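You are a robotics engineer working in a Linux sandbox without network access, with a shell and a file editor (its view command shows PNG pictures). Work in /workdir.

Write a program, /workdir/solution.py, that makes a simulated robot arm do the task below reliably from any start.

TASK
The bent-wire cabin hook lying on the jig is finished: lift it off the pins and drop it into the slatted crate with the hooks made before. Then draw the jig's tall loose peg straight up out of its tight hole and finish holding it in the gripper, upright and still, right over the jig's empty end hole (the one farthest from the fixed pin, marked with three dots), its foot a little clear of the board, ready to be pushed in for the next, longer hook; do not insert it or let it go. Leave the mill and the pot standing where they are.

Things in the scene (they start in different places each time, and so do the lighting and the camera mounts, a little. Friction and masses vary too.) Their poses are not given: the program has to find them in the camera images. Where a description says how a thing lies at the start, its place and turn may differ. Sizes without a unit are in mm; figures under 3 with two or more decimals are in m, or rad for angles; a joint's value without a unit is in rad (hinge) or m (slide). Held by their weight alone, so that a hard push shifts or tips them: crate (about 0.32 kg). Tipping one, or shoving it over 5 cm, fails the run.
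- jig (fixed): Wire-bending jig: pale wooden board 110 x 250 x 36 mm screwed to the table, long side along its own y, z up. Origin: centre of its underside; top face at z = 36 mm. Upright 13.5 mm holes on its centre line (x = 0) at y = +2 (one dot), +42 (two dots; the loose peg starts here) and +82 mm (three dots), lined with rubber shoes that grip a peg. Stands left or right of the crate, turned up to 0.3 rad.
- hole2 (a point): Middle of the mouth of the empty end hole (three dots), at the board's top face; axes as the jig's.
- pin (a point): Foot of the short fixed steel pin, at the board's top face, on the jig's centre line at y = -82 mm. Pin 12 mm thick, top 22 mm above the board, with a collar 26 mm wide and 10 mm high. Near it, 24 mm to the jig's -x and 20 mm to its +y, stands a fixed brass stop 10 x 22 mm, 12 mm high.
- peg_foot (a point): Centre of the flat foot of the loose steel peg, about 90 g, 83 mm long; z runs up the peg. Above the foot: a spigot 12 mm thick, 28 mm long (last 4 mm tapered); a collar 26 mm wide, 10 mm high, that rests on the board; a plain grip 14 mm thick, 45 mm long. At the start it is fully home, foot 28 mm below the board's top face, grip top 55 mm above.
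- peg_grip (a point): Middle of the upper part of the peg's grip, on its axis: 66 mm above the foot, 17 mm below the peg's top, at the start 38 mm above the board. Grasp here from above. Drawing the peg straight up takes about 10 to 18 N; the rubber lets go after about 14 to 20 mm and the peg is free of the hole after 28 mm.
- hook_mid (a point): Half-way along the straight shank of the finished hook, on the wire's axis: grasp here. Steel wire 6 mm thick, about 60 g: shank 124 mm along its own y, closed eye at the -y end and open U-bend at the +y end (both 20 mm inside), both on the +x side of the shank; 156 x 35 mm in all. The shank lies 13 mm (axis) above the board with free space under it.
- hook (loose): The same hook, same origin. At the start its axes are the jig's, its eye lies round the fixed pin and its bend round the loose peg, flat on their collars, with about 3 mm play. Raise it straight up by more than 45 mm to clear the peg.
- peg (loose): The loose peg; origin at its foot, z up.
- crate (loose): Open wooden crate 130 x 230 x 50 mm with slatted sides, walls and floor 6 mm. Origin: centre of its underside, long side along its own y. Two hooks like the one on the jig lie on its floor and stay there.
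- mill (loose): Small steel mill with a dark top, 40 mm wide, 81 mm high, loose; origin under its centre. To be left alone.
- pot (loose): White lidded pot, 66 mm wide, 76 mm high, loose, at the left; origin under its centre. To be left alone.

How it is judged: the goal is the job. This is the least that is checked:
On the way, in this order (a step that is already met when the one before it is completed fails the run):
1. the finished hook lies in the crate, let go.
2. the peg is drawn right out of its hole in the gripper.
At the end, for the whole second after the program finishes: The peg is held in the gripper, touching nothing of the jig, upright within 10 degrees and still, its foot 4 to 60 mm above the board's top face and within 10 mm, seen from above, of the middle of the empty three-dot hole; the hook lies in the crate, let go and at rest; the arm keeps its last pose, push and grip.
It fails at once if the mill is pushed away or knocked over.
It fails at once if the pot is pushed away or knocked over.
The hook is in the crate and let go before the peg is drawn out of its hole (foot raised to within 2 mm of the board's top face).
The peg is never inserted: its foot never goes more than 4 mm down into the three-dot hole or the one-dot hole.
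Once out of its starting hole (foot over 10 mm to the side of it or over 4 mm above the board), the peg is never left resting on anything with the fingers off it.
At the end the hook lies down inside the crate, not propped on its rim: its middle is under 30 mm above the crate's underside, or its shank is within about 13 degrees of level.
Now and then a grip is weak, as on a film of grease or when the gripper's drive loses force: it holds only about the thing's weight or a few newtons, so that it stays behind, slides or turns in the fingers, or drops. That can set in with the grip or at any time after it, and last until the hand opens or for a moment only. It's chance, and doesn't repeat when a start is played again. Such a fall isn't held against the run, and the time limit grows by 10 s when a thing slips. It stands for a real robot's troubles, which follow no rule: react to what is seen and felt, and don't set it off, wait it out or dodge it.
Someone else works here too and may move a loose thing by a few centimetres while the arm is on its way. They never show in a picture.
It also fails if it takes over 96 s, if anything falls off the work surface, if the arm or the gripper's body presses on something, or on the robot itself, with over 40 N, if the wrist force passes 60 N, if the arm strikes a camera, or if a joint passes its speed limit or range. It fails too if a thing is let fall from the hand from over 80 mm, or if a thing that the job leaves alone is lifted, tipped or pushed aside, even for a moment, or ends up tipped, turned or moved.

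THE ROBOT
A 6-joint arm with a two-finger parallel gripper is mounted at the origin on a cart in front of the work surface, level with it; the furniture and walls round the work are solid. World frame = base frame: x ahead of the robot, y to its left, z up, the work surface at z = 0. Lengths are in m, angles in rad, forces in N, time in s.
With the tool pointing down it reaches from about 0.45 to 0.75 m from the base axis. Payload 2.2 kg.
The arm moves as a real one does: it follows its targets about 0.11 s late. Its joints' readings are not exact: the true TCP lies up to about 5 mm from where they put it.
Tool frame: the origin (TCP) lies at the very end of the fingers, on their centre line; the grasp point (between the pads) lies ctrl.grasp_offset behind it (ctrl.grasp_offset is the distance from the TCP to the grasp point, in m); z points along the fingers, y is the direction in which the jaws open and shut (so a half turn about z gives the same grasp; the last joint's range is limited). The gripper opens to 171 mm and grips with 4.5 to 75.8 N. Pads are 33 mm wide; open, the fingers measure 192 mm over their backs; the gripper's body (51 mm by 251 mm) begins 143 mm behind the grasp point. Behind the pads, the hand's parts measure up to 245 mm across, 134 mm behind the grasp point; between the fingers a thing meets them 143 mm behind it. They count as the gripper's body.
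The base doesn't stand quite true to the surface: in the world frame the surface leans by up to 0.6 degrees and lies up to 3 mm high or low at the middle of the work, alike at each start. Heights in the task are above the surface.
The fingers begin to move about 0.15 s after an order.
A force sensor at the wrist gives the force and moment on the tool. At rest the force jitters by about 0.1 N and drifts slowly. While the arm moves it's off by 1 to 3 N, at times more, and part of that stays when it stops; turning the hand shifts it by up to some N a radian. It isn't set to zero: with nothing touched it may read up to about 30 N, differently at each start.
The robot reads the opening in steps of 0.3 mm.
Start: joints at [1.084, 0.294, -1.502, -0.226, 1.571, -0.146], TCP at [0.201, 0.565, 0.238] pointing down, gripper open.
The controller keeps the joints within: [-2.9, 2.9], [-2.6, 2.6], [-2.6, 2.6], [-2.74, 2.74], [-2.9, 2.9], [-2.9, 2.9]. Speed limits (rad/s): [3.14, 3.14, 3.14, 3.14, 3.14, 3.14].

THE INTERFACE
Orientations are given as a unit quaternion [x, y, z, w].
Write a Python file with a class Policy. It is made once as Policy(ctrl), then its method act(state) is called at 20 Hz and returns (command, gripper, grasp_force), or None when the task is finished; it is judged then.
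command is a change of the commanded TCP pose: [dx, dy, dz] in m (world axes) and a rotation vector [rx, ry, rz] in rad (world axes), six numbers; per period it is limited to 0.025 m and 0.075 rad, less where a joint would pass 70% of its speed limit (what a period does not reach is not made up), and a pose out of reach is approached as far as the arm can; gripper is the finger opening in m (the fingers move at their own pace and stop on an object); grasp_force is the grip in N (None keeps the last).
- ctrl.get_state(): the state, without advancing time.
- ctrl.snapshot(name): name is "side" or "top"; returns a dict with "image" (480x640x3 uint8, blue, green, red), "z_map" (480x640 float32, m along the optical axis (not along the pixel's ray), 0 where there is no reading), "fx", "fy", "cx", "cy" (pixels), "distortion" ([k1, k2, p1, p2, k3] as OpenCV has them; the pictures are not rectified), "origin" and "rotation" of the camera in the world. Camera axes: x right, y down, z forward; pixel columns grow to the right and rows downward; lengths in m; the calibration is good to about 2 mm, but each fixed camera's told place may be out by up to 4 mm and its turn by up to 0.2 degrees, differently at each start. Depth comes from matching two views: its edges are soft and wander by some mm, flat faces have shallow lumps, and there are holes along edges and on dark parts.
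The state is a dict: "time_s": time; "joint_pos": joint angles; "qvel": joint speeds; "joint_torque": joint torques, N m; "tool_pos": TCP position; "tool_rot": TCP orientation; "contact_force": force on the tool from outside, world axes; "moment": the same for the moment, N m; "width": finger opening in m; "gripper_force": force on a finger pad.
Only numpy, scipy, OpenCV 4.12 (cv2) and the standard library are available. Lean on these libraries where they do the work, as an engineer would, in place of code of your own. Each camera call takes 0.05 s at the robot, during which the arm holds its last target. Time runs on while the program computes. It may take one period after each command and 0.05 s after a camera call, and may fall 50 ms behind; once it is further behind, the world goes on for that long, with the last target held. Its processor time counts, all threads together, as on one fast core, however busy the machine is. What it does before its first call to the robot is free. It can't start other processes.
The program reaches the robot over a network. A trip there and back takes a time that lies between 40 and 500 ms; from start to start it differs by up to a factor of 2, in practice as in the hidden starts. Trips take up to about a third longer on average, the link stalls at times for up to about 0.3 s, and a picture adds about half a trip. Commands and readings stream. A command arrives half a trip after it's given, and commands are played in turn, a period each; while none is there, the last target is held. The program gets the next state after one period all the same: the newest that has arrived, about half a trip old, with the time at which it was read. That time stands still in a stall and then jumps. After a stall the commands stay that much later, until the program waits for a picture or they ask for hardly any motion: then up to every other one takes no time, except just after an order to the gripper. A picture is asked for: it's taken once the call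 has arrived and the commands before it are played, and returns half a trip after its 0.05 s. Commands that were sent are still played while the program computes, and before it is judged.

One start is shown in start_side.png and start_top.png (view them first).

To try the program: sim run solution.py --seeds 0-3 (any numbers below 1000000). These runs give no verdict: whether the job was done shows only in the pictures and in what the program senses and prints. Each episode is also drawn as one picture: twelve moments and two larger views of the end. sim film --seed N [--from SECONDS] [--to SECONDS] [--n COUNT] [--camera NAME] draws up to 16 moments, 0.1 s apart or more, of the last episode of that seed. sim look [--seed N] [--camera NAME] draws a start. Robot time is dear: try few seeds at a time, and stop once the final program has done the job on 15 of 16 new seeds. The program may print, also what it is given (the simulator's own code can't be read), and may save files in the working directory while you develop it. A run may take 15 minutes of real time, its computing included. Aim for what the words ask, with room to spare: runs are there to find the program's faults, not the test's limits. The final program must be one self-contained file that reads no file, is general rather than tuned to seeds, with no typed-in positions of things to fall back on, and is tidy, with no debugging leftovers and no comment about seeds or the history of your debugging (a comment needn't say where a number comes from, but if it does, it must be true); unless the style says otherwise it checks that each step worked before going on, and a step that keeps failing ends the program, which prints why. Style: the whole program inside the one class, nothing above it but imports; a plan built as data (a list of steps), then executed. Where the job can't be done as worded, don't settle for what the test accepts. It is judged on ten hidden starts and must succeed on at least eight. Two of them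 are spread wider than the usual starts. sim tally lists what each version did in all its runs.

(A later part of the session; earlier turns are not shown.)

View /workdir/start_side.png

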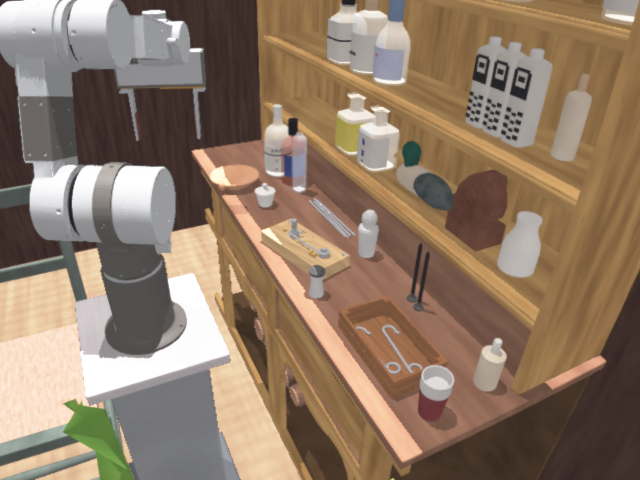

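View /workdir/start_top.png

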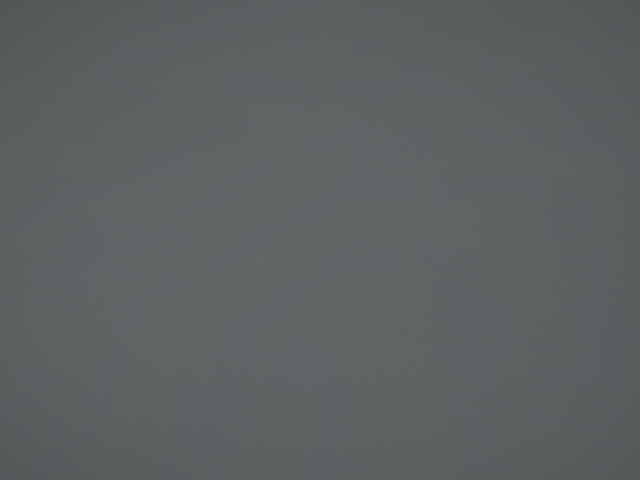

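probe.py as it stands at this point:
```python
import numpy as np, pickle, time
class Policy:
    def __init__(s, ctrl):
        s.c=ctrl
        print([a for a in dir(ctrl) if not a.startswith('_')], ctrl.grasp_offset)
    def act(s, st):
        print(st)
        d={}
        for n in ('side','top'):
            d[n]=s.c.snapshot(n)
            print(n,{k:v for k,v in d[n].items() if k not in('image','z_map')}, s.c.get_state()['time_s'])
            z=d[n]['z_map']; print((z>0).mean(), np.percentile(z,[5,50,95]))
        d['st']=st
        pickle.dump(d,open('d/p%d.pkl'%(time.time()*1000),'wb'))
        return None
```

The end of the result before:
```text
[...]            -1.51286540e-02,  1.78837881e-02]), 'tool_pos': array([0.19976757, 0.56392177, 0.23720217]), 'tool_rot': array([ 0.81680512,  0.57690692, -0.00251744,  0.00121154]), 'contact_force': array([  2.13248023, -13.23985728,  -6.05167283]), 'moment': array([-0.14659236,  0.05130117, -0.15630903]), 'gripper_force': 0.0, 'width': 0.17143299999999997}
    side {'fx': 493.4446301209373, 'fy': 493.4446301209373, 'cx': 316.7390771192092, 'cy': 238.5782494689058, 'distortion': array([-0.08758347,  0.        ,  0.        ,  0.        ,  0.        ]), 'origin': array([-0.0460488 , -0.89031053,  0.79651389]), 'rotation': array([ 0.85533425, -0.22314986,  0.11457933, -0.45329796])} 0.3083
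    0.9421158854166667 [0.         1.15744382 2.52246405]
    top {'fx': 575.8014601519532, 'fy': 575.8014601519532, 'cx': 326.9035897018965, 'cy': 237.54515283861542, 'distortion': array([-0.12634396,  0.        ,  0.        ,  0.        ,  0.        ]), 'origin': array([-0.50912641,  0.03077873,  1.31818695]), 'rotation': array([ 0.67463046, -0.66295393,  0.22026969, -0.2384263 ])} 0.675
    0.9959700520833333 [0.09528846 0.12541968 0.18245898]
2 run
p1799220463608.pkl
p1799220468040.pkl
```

```bash
cd /workdir; cat > lib.py <<'E'
import numpy as np, cv2, pickle, glob
from scipy.spatial.transform import Rotation as R
def cloud(s):
    K=np.array([[s['fx'],0,s['cx']],[0,s['fy'],s['cy']],[0,0,1]])
    u,v=np.meshgrid(np.arange(640.),np.arange(480.))
    n=cv2.undistortPoints(np.stack([u,v],-1).reshape(-1,1,2),K,s['distortion']).reshape(480,640,2)
    r=np.dstack([n,np.ones((480,640))])@R.from_quat(s['rotation']).as_matrix().T
    return s['origin']+r*s['z_map'][...,None]
def proj(s,P):
    K=np.array([[s['fx'],0,s['cx']],[0,s['fy'],s['cy']],[0,0,1]])
    c=(np.asarray(P,float).reshape(-1,3)-s['origin'])@R.from_quat(s['rotation']).as_matrix()
    return cv2.projectPoints(c,np.zeros(3),np.zeros(3),K,s['distortion'])[0].reshape(np.shape(P)[:-1]+(2,))
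def col(a,lo,hi): return cv2.applyColorMap((np.clip((a-lo)/(hi-lo),0,1)*255).astype('u1'),cv2.COLORMAP_TURBO)
E
cat > a.py <<'E'
from lib import *
f=sorted(glob.glob('d/p*.pkl'))
d=pickle.load(open(f[0],'rb'))
P=cloud(d['top']);print(P[::120,::160].round(3))
a=col(d['top']['z_map'],0.05,0.25)
s=d['side'];P=cloud(s);b=col(P[...,2],-0.02,0.1);b[s['z_map']==0]=0
m=s['z_map']>0
out=[]
for ax in ((1,0),(0,2)):
    im=np.zeros((480,640,3),'u1');p=P[m];c=s['image'][m];o=np.argsort(p[:,2]);p=p[o];c=c[o]
    if ax==(1,0): u=320-p[:,1]*400; v=460-p[:,0]*400
    else: u=p[:,0]*500; v=440-p[:,2]*500
    k=(u>=0)&(u<640)&(v>=0)&(v<480)&(p[:,2]>-.05);im[v[k].astype(int),u[k].astype(int)]=c[k];out.append(im)
cv2.imwrite('a.png',np.vstack([np.hstack([a,b]),np.hstack(out)]))
E
python3 a.py; ls pics
```

View /workdir/a.png

```text
[[[-3.300e-01  1.520e-01  1.223e+00]
  [-3.310e-01  9.400e-02  1.220e+00]
  [-3.260e-01  4.000e-02  1.215e+00]
  [-3.250e-01 -1.600e-02  1.216e+00]]

 [[-3.960e-01  1.240e-01  1.223e+00]
  [-3.950e-01  7.900e-02  1.221e+00]
  [-3.910e-01  3.700e-02  1.217e+00]
  [-3.890e-01 -6.000e-03  1.216e+00]]

 [[-4.360e-01  1.070e-01  1.222e+00]
  [-4.340e-01  7.100e-02  1.220e+00]
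  [-4.320e-01  3.600e-02  1.219e+00]
  [-4.310e-01  1.000e-03  1.217e+00]]

 [[-4.660e-01  9.600e-02  1.224e+00]
  [-4.630e-01  6.500e-02  1.220e+00]
  [-4.620e-01  3.500e-02  1.220e+00]
  [-4.600e-01  5.000e-03  1.218e+00]]]
look_1.png
look_2.png
```

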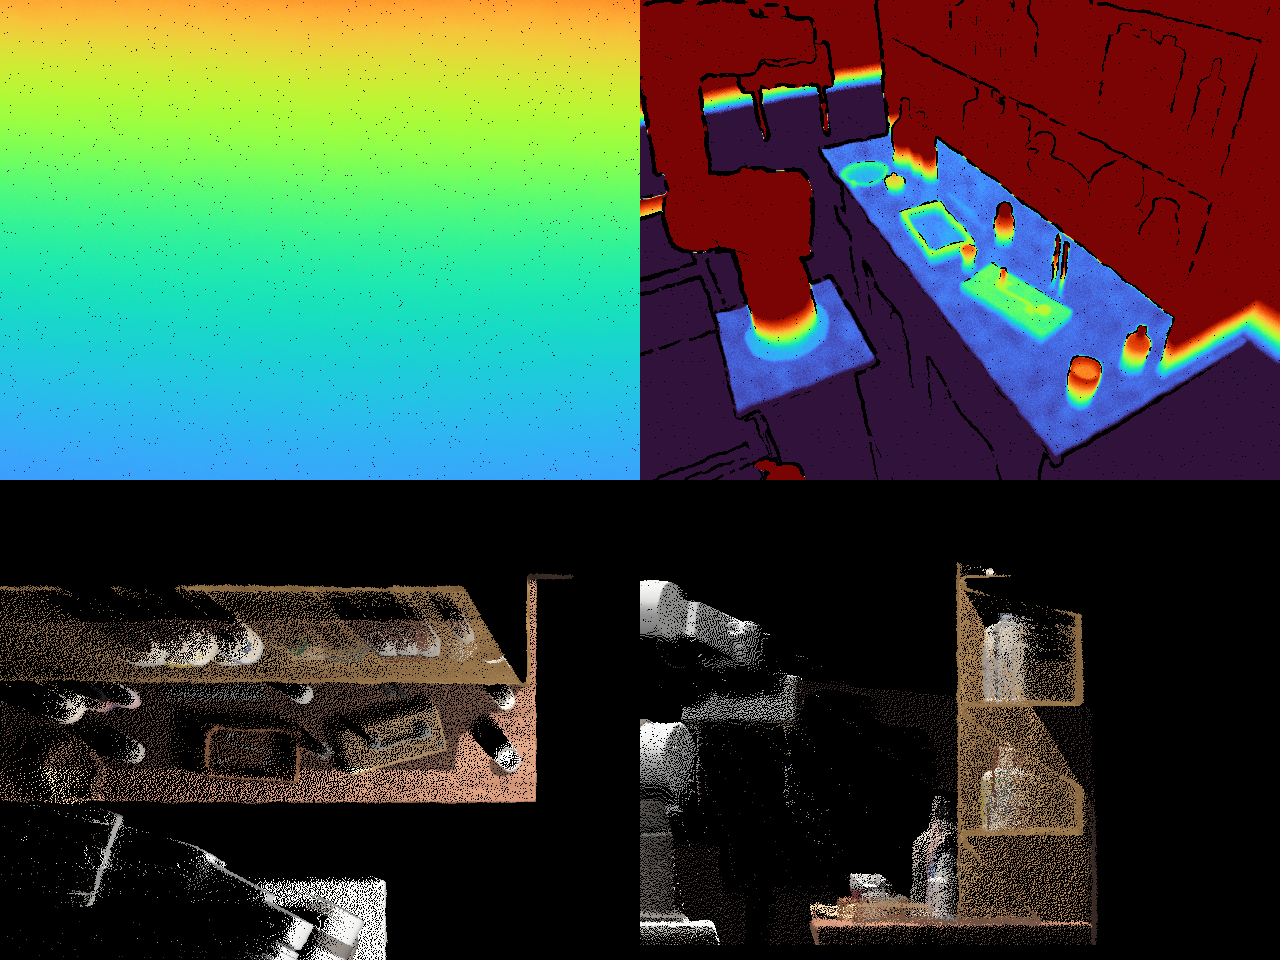

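```bash
cd /workdir; cat > probe.py <<'E'
import numpy as np, pickle, time
class Policy:
    def __init__(s, ctrl):
        s.c=ctrl
    def act(s, st):
        d={'sides':[s.c.snapshot('side') for i in range(3)]}
        d['side']=d['sides'][0]
        t=s.c.snapshot('top');print(np.percentile(t['z_map'],[5,50,99]), s.c.get_state()['time_s'])
        d['st']=st
        pickle.dump(d,open('d/q%d.pkl'%(time.time()*1000),'wb'))
        return None
E
sim run probe.py --seeds 0-11 | grep -v -e peaks -e printed; ls d
cat > a.py <<'E'
from lib import *
ims=[]
for f in sorted(glob.glob('d/q*.pkl')):
    s=pickle.load(open(f,'rb'))['side']
    ims.append(cv2.resize(s['image'][150:420,200:520],None,fx=1.5,fy=1.5,interpolation=cv2.INTER_CUBIC))
cv2.imwrite('a.png',np.vstack([np.hstack(ims[i:i+4]) for i in (0,4,8)]))
E
python3 a.py
```

View /workdir/a.png

```text
seed 0: ran (3.04 s)
    [0.09574312 0.12657341 0.19766805] 1.5917
seed 1: ran (2.98 s)
    [0.09527809 0.12543054 0.19063186] 1.5083
seed 2: ran (2.72 s)
    [0.         0.         0.12698104] 1.325
seed 3: ran (3.06 s)
    [0.         0.11768638 0.16173676] 1.6333
seed 4: ran (2.73 s)
    [0.09561875 0.12705991 0.19687053] 1.275
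seed 5: ran (2.59 s)
    [0.         0.         0.05125195] 1.225
seed 6: ran (3.14 s)
    [0.         0.         0.13045351] 1.7167
seed 7: ran (2.5 s)
    [0.09007808 0.11894502 0.18231944] 1.125
seed 8: ran (2.71 s)
    [0.10983711 0.14448607 0.22494515] 1.3167
seed 9: ran (2.55 s)
    [0.         0.05024006 0.13931397] 1.15
seed 10: ran (2.66 s)
    [0.         0.         0.05124363] 1.25
seed 11: ran (2.51 s)
    [0.09264818 0.12214485 0.1928672 ] 1.1333
12 run
p1799220463608.pkl
p1799220468040.pkl
q1799220528803.pkl
q1799220529451.pkl
q1799220531120.pkl
q1799220539433.pkl
q1799220570180.pkl
q1799220570274.pkl
q1799220571476.pkl
q1799220584734.pkl
q1799220610702.pkl
q1799220611733.pkl
q1799220612822.pkl
q1799220621214.pkl
```

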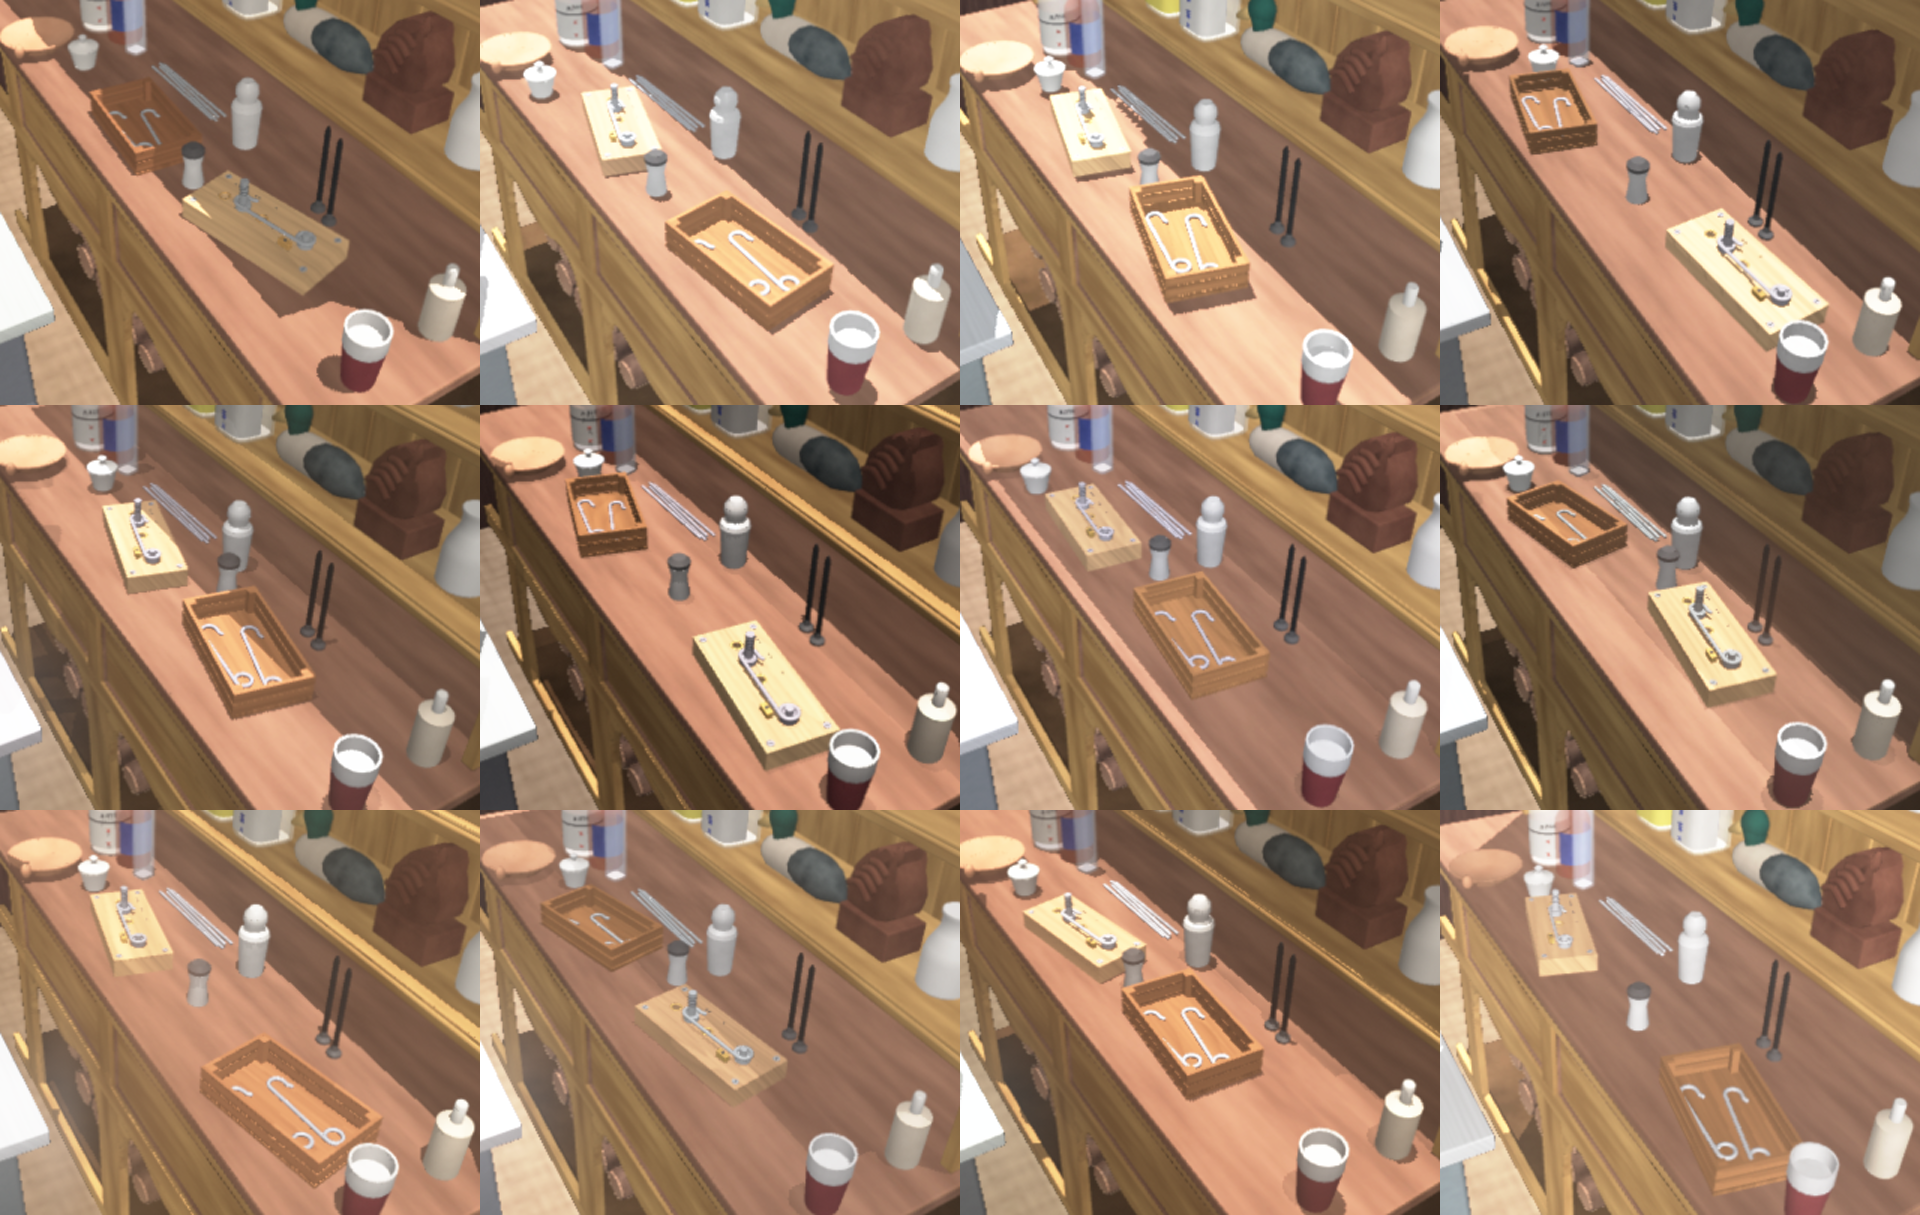

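```bash
cd /workdir; cat > a.py <<'E'
from lib import *
from scipy.interpolate import griddata
ims=[]
F=sorted(glob.glob('d/q*.pkl'))
for f in [F[i] for i in (0,1,3,5,8,11)]:
    d=pickle.load(open(f,'rb'));s=d['side']
    z=[x['z_map'][200:380,250:450] for x in d['sides']];ok=(z[0]>0)&(z[1]>0);print('temporal',np.median(abs(z[0]-z[1])[ok]), np.abs(d['sides'][0]['image'].astype(int)-d['sides'][1]['image']).mean())
    P=cloud(s);m=(s['z_map']>0)&(P[...,2]>-.03)&(P[...,2]<.16)
    p=P[m];p=p[np.argsort(p[:,2])]
    im=np.zeros((400,1100,3),'u1');c=col(p[:,2][:,None],-.01,.07)[:,0]
    for q,k in zip(p,c): cv2.circle(im,(int(550-q[1]*1000),int(720-q[0]*1000)),1,tuple(map(int,k)),-1)
    for x in (.4,.5,.6,.7): cv2.line(im,(0,int(720-x*1000)),(1100,int(720-x*1000)),(90,90,90))
    for y in np.arange(-.5,.6,.1): cv2.line(im,(int(550-y*1000),0),(int(550-y*1000),400),(90,90,90))
    ims.append(im)
cv2.imwrite('a.png',np.vstack([np.hstack(ims[i:i+2]) for i in (0,2,4)]))
s=pickle.load(open(F[5],'rb'))['side'];P=cloud(s)
a=np.hstack([s['image'][280:410,320:460],col(P[280:410,320:460,2],0,.1)])
s=pickle.load(open(F[8],'rb'))['side'];P=cloud(s)
b=np.hstack([s['image'][170:300,220:360],col(P[170:300,220:360,2],0,.1)])
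cv2.imwrite('b.png',cv2.resize(np.vstack([a,b]),None,fx=5,fy=5,interpolation=cv2.INTER_NEAREST))
for f in F[:4]:
    s=pickle.load(open(f,'rb'))['side'];P=cloud(s);p=P[s['z_map']>0];p=p[(abs(p[:,1])<.4)&(p[:,0]>.55)]
    print([ (round(z,2),round(np.percentile(p[(p[:,2]>z)&(p[:,2]<z+.02),0],2),3)) for z in np.arange(.1,.7,.02).tolist()].__repr__().replace('np.float64',''))
E
python3 a.py
```

View /workdir/a.png

View /workdir/b.png

```text
temporal 0.003032446 0.31736328125
temporal 0.0031620264 0.2923003472222222
temporal 0.0030899048 0.33538736979166667
temporal 0.00306499 0.3747775607638889
temporal 0.0030914545 0.310517578125
temporal 0.0033171177 0.28374674479166667
[(0.1, (0.6)), (0.12, (0.601)), (0.14, (0.644)), (0.16, (0.645)), (0.18, (0.688)), (0.2, (0.687)), (0.22, (0.687)), (0.24, (0.687)), (0.26, (0.685)), (0.28, (0.689)), (0.3, (0.703)), (0.32, (0.707)), (0.34, (0.712)), (0.36, (0.693)), (0.38, (0.659)), (0.4, (0.643)), (0.42, (0.644)), (0.44, (0.694)), (0.46, (0.691)), (0.48, (0.691)), (0.5, (0.692)), (0.52, (0.692)), (0.54, (0.694)), (0.56, (0.696)), (0.58, (0.709)), (0.6, (0.723)), (0.62, (0.764)), (0.64, (0.655)), (0.66, (0.642)), (0.68, (0.643))]
[(0.1, (0.596)), (0.12, (0.599)), (0.14, (0.64)), (0.16, (0.642)), (0.18, (0.685)), (0.2, (0.684)), (0.22, (0.683)), (0.24, (0.683)), (0.26, (0.684)), (0.28, (0.687)), (0.3, (0.701)), (0.32, (0.704)), (0.34, (0.708)), (0.36, (0.69)), (0.38, (0.653)), (0.4, (0.64)), (0.42, (0.642)), (0.44, (0.691)), (0.46, (0.692)), (0.48, (0.691)), (0.5, (0.689)), (0.52, (0.69)), (0.54, (0.692)), (0.56, (0.695)), (0.58, (0.709)), (0.6, (0.721)), (0.62, (0.716)), (0.64, (0.646)), (0.66, (0.638)), (0.68, (0.641))]
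[(0.1, (0.594)), (0.12, (0.594)), (0.14, (0.623)), (0.16, (0.641)), (0.18, (0.647)), (0.2, (0.682)), (0.22, (0.682)), (0.24, (0.682)), (0.26, (0.681)), (0.28, (0.683)), (0.3, (0.696)), (0.32, (0.698)), (0.34, (0.702)), (0.36, (0.703)), (0.38, (0.662)), (0.4, (0.64)), (0.42, (0.64)), (0.44, (0.664)), (0.46, (0.685)), (0.48, (0.686)), (0.5, (0.684)), (0.52, (0.685)), (0.54, (0.688)), (0.56, (0.688)), (0.58, (0.697)), (0.6, (0.716)), (0.62, (0.711)), (0.64, (0.661)), (0.66, (0.636)), (0.68, (0.635))]
[(0.1, (0.597)), (0.12, (0.602)), (0.14, (0.645)), (0.16, (0.647)), (0.18, (0.691)), (0.2, (0.689)), (0.22, (0.689)), (0.24, (0.688)), (0.26, (0.689)), (0.28, (0.694)), (0.3, (0.702)), (0.32, (0.708)), (0.34, (0.714)), (0.36, (0.693)), (0.38, (0.655)), (0.4, (0.644)), (0.42, (0.647)), (0.44, (0.695)), (0.46, (0.694)), (0.48, (0.694)), (0.5, (0.694)), (0.52, (0.694)), (0.54, (0.697)), (0.56, (0.699)), (0.58, (0.713)), (0.6, (0.725)), (0.62, (0.724)), (0.64, (0.656)), (0.66, (0.642)), (0.68, (0.645))]
```

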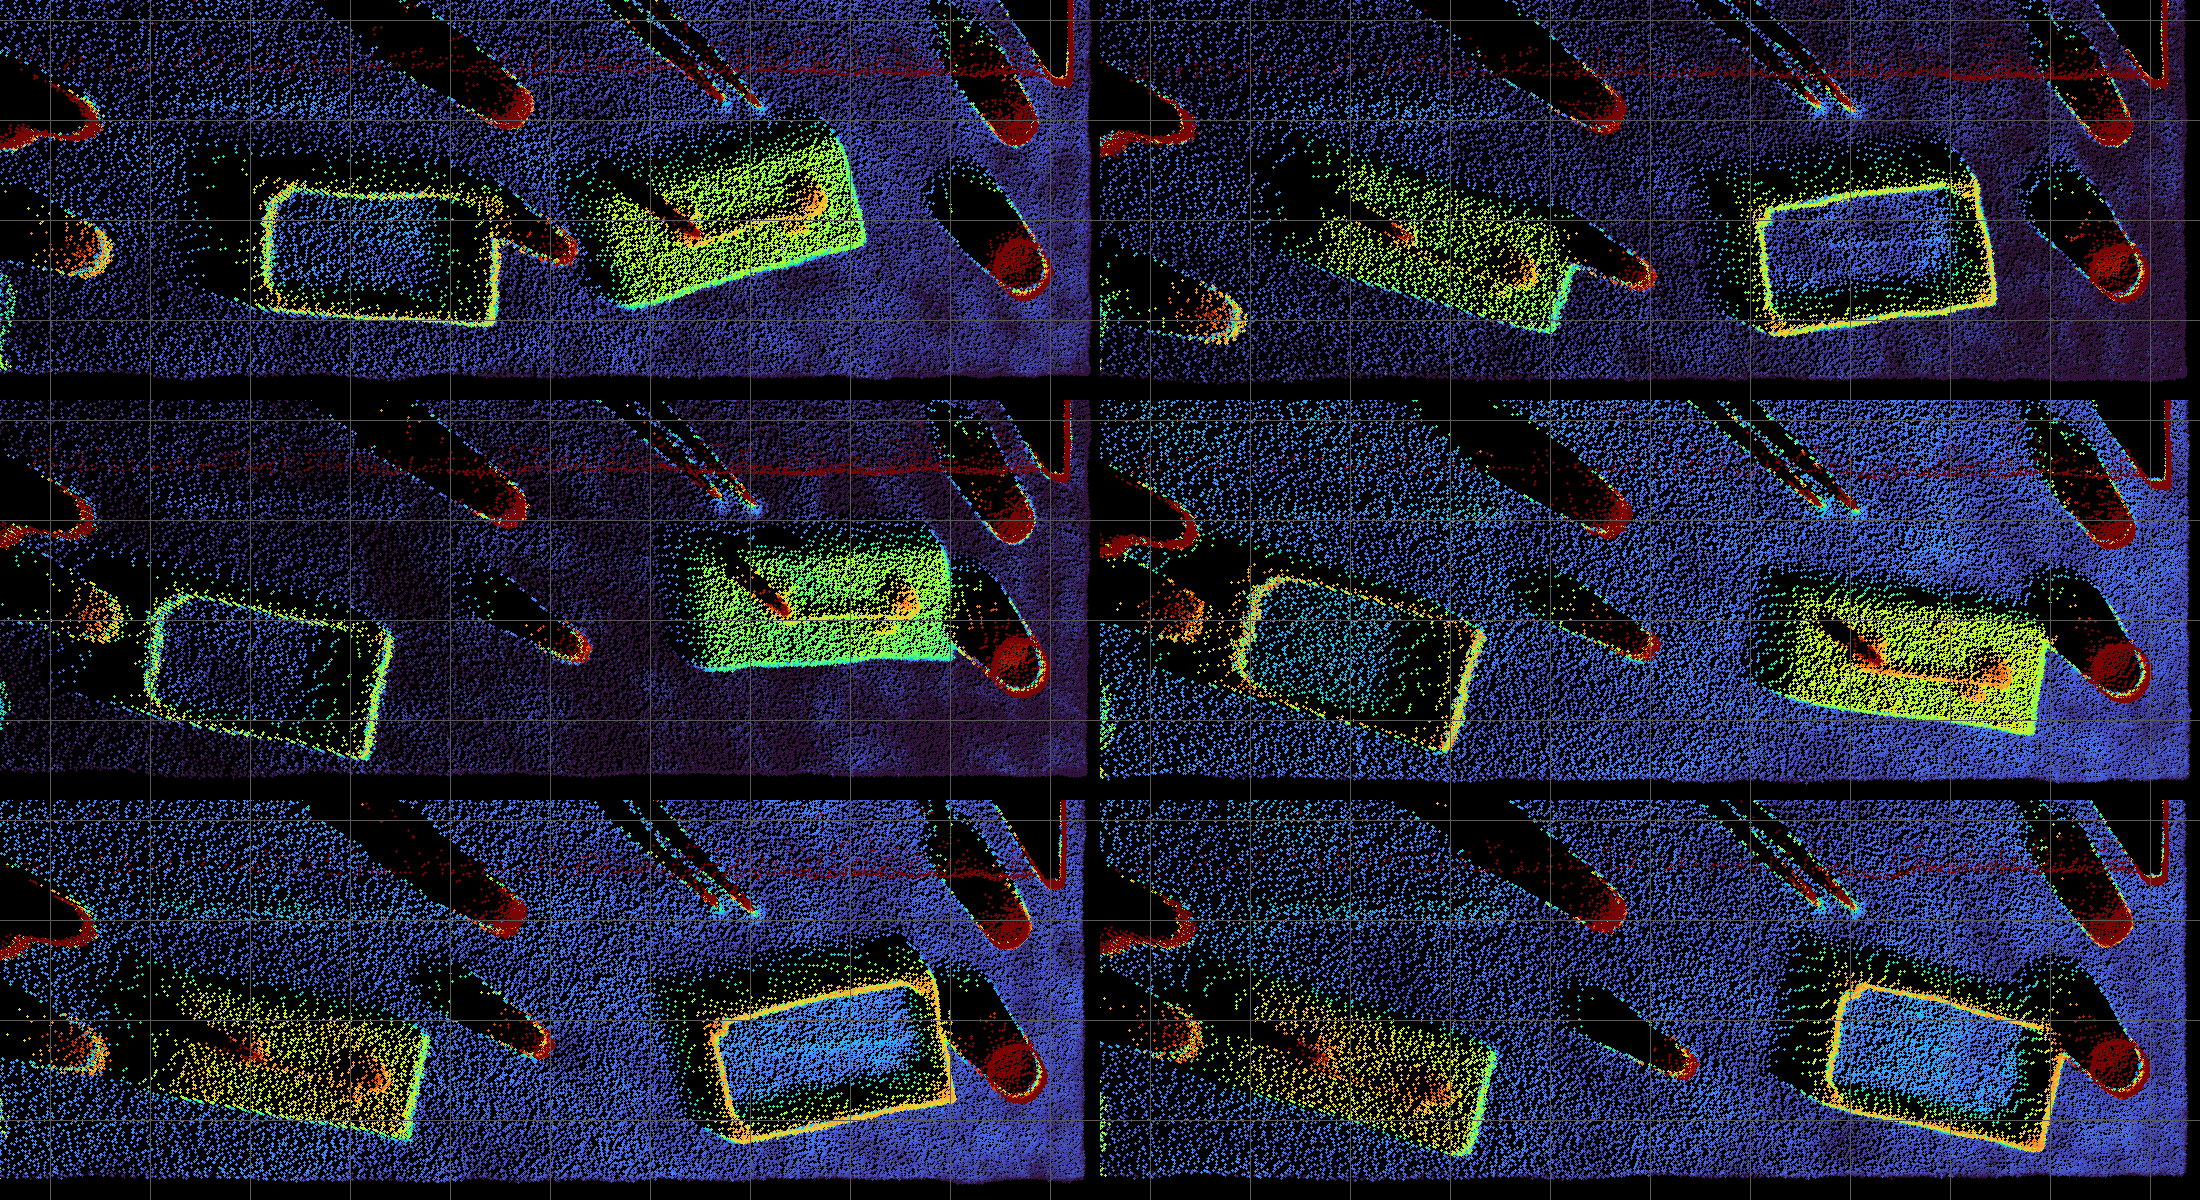

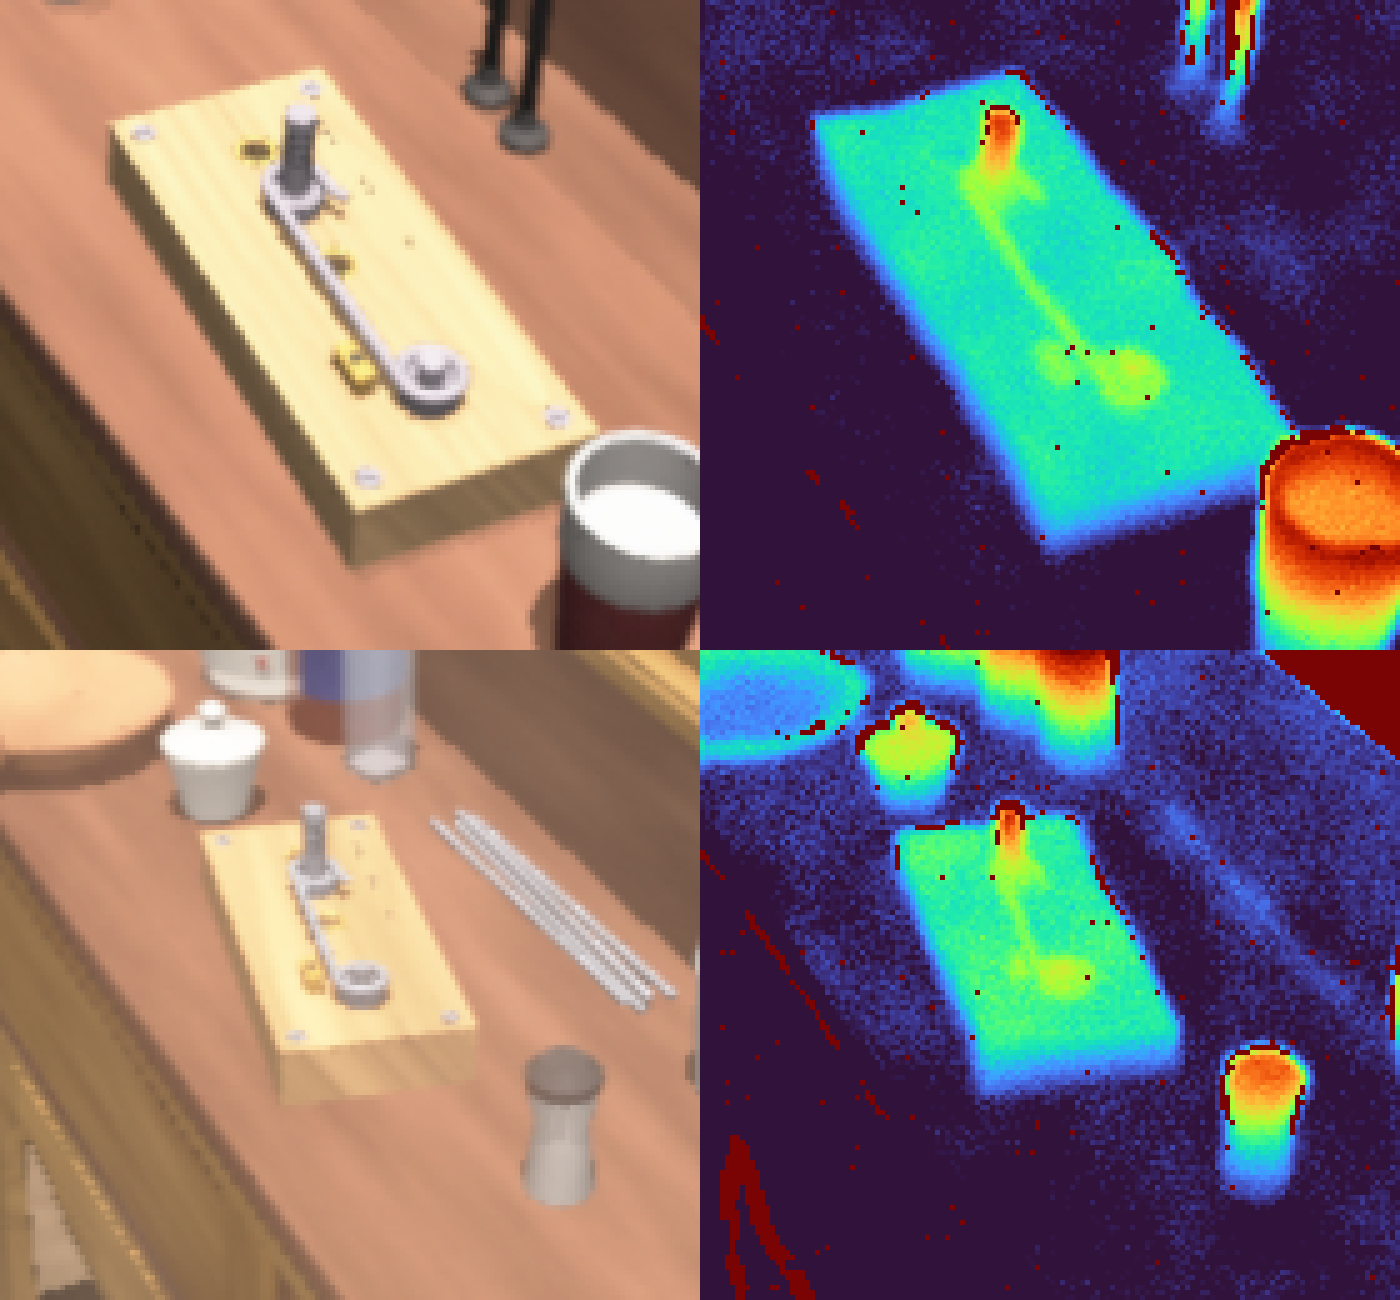

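```bash
cd /workdir; cat > per.py <<'E'
import cv2
import numpy as np
from scipy import ndimage, optimize
from scipy.spatial.transform import Rotation


class Policy:
    JIG = (0.110, 0.250, 0.036)
    CRATE = (0.130, 0.230, 0.050)
    AREA = ((0.30, 0.70), (-0.52, 0.52))
    CELL = 0.002

    def __init__(self):
        self.plane = None
        self.grid = np.stack(np.meshgrid(*[np.arange(a, b, self.CELL) for a, b in self.AREA], indexing="ij"), -1)

    def digest(self, shots):
        shot = shots[-1]
        depths = np.array([s["z_map"] for s in shots])
        count = (depths > 0).sum(0)
        depth = np.where(count > 0, depths.sum(0) / np.maximum(count, 1), np.nan)
        matrix = np.array([[shot["fx"], 0, shot["cx"]], [0, shot["fy"], shot["cy"]], [0, 0, 1]])
        turn = Rotation.from_quat(shot["rotation"]).as_matrix()
        pixels = np.indices(depth.shape, np.float32)[::-1].reshape(2, -1).T
        rays = cv2.undistortPoints(pixels[:, None].copy(), matrix, shot["distortion"]).reshape(*depth.shape, 2)
        points = shot["origin"] + np.dstack([rays * depth[..., None], depth]) @ turn.T
        if self.plane is None:
            self.plane = self.fit_surface(points)
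        points[..., 2] -= points[..., :2] @ self.plane[:2] + self.plane[2]
        image = shot["image"].astype(np.float32) + 8
        return dict(shot=shot, matrix=matrix, turn=turn, points=points.astype(np.float32), colour=np.log(image))

    def fit_surface(self, points):
        p = points[::3, ::3].reshape(-1, 3)
        (x0, x1), (y0, y1) = self.AREA
        p = p[(p[:, 0] > x0) & (p[:, 0] < x1) & (p[:, 1] > y0) & (p[:, 1] < y1) & (abs(p[:, 2]) < 0.02)]
        basis = np.c_[p[:, :2], np.ones(len(p))]
        return optimize.least_squares(lambda c: basis @ c - p[:, 2], [0, 0, np.median(p[:, 2])], loss="cauchy", f_scale=0.002).x

    def project(self, view, points):
        p = np.array(points, float)
        p[..., 2] += p[..., :2] @ self.plane[:2] + self.plane[2]
        shot = view["shot"]
        c = (p - shot["origin"]) @ view["turn"]
        n = c[..., :2] / c[..., 2:]
        r2 = (n ** 2).sum(-1, keepdims=True)
        k1, k2, _, _, k3 = shot["distortion"]
        return n * (1 + r2 * (k1 + r2 * (k2 + r2 * k3))) * [shot["fx"], shot["fy"]] + [shot["cx"], shot["cy"]]

    def sample(self, view, layer, points):
        uv = self.project(view, points).astype(np.float32)
        flat = uv.reshape(-1, uv.shape[-2], 2)
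        out = cv2.remap(layer, flat, None, cv2.INTER_LINEAR, borderMode=cv2.BORDER_REPLICATE)
        return out.reshape(uv.shape[:-1] + layer.shape[2:])

    def plan_view(self, view, layer, height):
        return self.sample(view, layer, np.dstack([self.grid, np.full(self.grid.shape[:2], height)]))

    @staticmethod
    def place(pose, local):
        x, y, yaw = pose
        return Rotation.from_euler("z", yaw).apply(np.reshape(local, (-1, 3))).reshape(np.shape(local)) + [x, y, 0]

    def search(self, layers, yaws):
        best = (-np.inf, None)
        axis = np.arange(-75, 76) * self.CELL
        gx, gy = np.meshgrid(axis, axis, indexing="ij")
        for yaw in yaws:
            u, v = gx * np.cos(yaw) + gy * np.sin(yaw), gy * np.cos(yaw) - gx * np.sin(yaw)
            score = 0
            for evidence, shape in layers:
                kernel = shape(u, v).astype(np.float32)
                score = score + cv2.filter2D(evidence.astype(np.float32), -1, kernel / kernel.sum(), borderType=cv2.BORDER_CONSTANT)
            _, top, _, (j, i) = cv2.minMaxLoc(score)
            if top > best[0]:
                best = (top, np.r_[self.grid[i, j], yaw])
        return best

    @staticmethod
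    def band(size, inner, outer):
        def shape(u, v):
            out = np.maximum(abs(u) - size[0] / 2, abs(v) - size[1] / 2)
            return (out > inner) & (out <= outer)
        return shape

    def find_jig(self, view):
        top = self.JIG[2]
        seen = self.plan_view(view, view["points"][..., 2], top)
        face, below = (seen > top - 0.007) & (seen < top + 0.016), seen < top - 0.007
        score, pose = self.search([(face, self.band(self.JIG, -1, 0)), (0.5 * below, self.band(self.JIG, 0.004, 0.014))], np.arange(-0.6, 0.61, 0.06))
        coarse=pose
        w, l = self.JIG[0] / 2, self.JIG[1] / 2
        t = np.linspace(-0.92, 0.92, 30)[:, None]
        edges = [(sx * w, 0, z, 0, l) for sx, z in ((1, top), (-1, top), (-1, 0))] + [(0, sy * l, z, w, 0) for sy, z in ((1, top), (-1, top), (-1, 0))]
        lines = np.array([[x, y, z] + t * [dx, dy, 0] for x, y, z, dx, dy in edges])
        normals = np.array([[dy > 0, dx > 0, 0] for *_, dx, dy in edges])[:, None] * 0.003
        probes = np.array([lines + normals, lines - normals])
        colour = view["colour"]
        tint = np.dstack([0.5 * colour[..., 1], 3 * (colour[..., 1] - colour[..., 2]), 1.5 * (colour[..., 1] - colour[..., 0])])

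        def cost(p):
            a, b = self.sample(view, tint, self.place(p, probes))
            return -np.sqrt(np.linalg.norm(np.median(a - b, axis=1), axis=1)).sum()
        pose = self.polish(cost, pose, [0.008, 0.01, 0.04])
        return score, pose, coarse, cost(pose)

    @staticmethod
    def polish(cost, start, reach):
        reach = np.array(reach)
        f = lambda d: cost(start + d * reach)
        return start + reach * optimize.brute(f, [(-1, 1)] * len(reach), Ns=7, finish=lambda f, x, args=(), **k: optimize.minimize(f, x, method="Nelder-Mead", options=dict(initial_simplex=np.vstack([x, x + 0.2 * np.eye(len(x))]), xatol=0.02, fatol=1e-3)))

    def find_crate(self, view):
        top = self.CRATE[2]
        height = view["points"][..., 2]
        seen = self.plan_view(view, height, top)
        rim = np.clip(1 - abs(seen - top + 0.004) / 0.016, 0, 1)
        low = seen < top - 0.018
        return self.search([(np.nan_to_num(rim), self.band(self.CRATE, -0.008, 0.0)), (0.5 * low, self.band(self.CRATE, -1, -0.025)), (0.5 * low, self.band(self.CRATE, 0.014, 0.024))], np.arange(-0.72, 0.73, 0.04))
E
cat > a.py <<'E'
from lib import *
import per,time
ims=[]
for f in sorted(glob.glob('d/q*.pkl')):
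    d=pickle.load(open(f,'rb'));p=per.Policy();t=time.process_time()
    v=p.digest(d['sides'][:2]);t1=time.process_time();j=p.find_jig(v);t2=time.process_time();c=p.find_crate(v)
    print('plane',(p.plane[:2]*1000).round(1),round((p.plane@[.48,0,1])*1000,1),'jig %.2f'%j[0],j[1].round(3),(j[1]-j[2]).round(3),'%.2f'%j[3],'crate %.2f'%c[0],c[1].round(3),'%.2f %.2f %.2f'%(t1-t,t2-t1,time.process_time()-t2))
    im=cv2.resize(d['side']['image'],None,fx=3,fy=3,interpolation=cv2.INTER_CUBIC)
    def dr(P,cl=True): cv2.polylines(im,[((p.project(v,P)*3+1)*16).astype(np.int32)],cl,(255,0,0),1,cv2.LINE_AA,4)
    for pose,S in((j[1],p.JIG),(c[1],p.CRATE)):
        dr(p.place(pose,[[a*S[0]/2,b*S[1]/2,S[2]] for a,b in((1,1),(1,-1),(-1,-1),(-1,1))]))
    dr(p.place(j[1],[[0,.042,.036],[0,.042,.091]]));dr(p.place(j[1],[[-.013,.042,.049],[-.013,-.082,.049]]))
    ims.append(im[560:1200,720:1400])
cv2.imwrite('a.png',np.vstack([np.hstack(ims[i:i+4]) for i in (0,4,8)]))
E
python3 a.py
```

View /workdir/a.png

```text
plane [5.8 5.7] -4.0 jig 1.42 [ 0.499 -0.183  0.28 ] [0.003 0.003 0.04 ] -2.43 crate 1.69 [ 0.462  0.16  -0.08 ] 0.15 0.93 1.52
plane [4.1 7.7] -5.9 jig 1.34 [ 0.474  0.205 -0.301] [ 0.004  0.007 -0.001] -3.34 crate 1.85 [ 0.46  -0.228  0.16 ] 0.13 0.72 1.58
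plane [10.7  8.4] 1.9 jig 1.40 [ 0.468  0.247 -0.236] [0.004 0.007 0.004] -3.49 crate 1.81 [ 0.456 -0.132 -0.28 ] 0.12 1.11 1.40
plane [6.6 2.5] -8.4 jig 1.37 [ 0.514 -0.274  0.047] [ 0.004  0.002 -0.013] -3.83 crate 1.67 [ 0.442  0.274 -0.2  ] 0.11 0.78 1.44
plane [5.4 7.6] -3.9 jig 1.40 [ 0.48   0.172 -0.244] [ 0.002  0.006 -0.004] -3.52 crate 1.84 [ 0.478 -0.182 -0.2  ] 0.11 0.79 1.43
plane [8.3 8.1] 0.8 jig 1.40 [ 0.458 -0.265 -0.129] [ 0.004  0.005 -0.009] -4.46 crate 1.46 [ 0.456  0.284 -0.28 ] 0.11 0.82 2.61
plane [11.4  5.7] 2.1 jig 1.37 [ 0.462  0.245 -0.078] [ 0.006  0.007 -0.018] -2.66 crate 1.82 [ 0.466 -0.146 -0.12 ] 0.10 0.95 2.01
plane [6.4 5.6] -0.7 jig 1.42 [ 0.512 -0.176 -0.161] [0.006 0.004 0.019] -3.82 crate 1.77 [0.45 0.24 0.2 ] 0.15 1.14 2.36
plane [3.2 7.8] -0.0 jig 1.38 [ 0.458  0.254 -0.202] [ 0.004  0.006 -0.022] -3.32 crate 1.81 [ 0.456 -0.286  0.2  ] 0.14 1.28 2.16
plane [5.  8.1] -3.6 jig 1.43 [ 0.471 -0.133  0.169] [ 0.003  0.007 -0.011] -2.57 crate 1.77 [0.452 0.254 0.24 ] 0.14 1.26 2.18
plane [6.2 3.8] -4.8 jig 1.32 [0.46  0.209 0.169] [ 0.004  0.003 -0.011] -3.66 crate 1.83 [ 0.476 -0.14  -0.08 ] 0.14 1.21 2.38
plane [7.1 6. ] -0.2 jig 1.38 [ 0.45   0.289 -0.265] [0.002 0.007 0.035] -2.46 crate 1.72 [ 0.45  -0.298 -0.24 ] 0.13 1.16 2.51
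```

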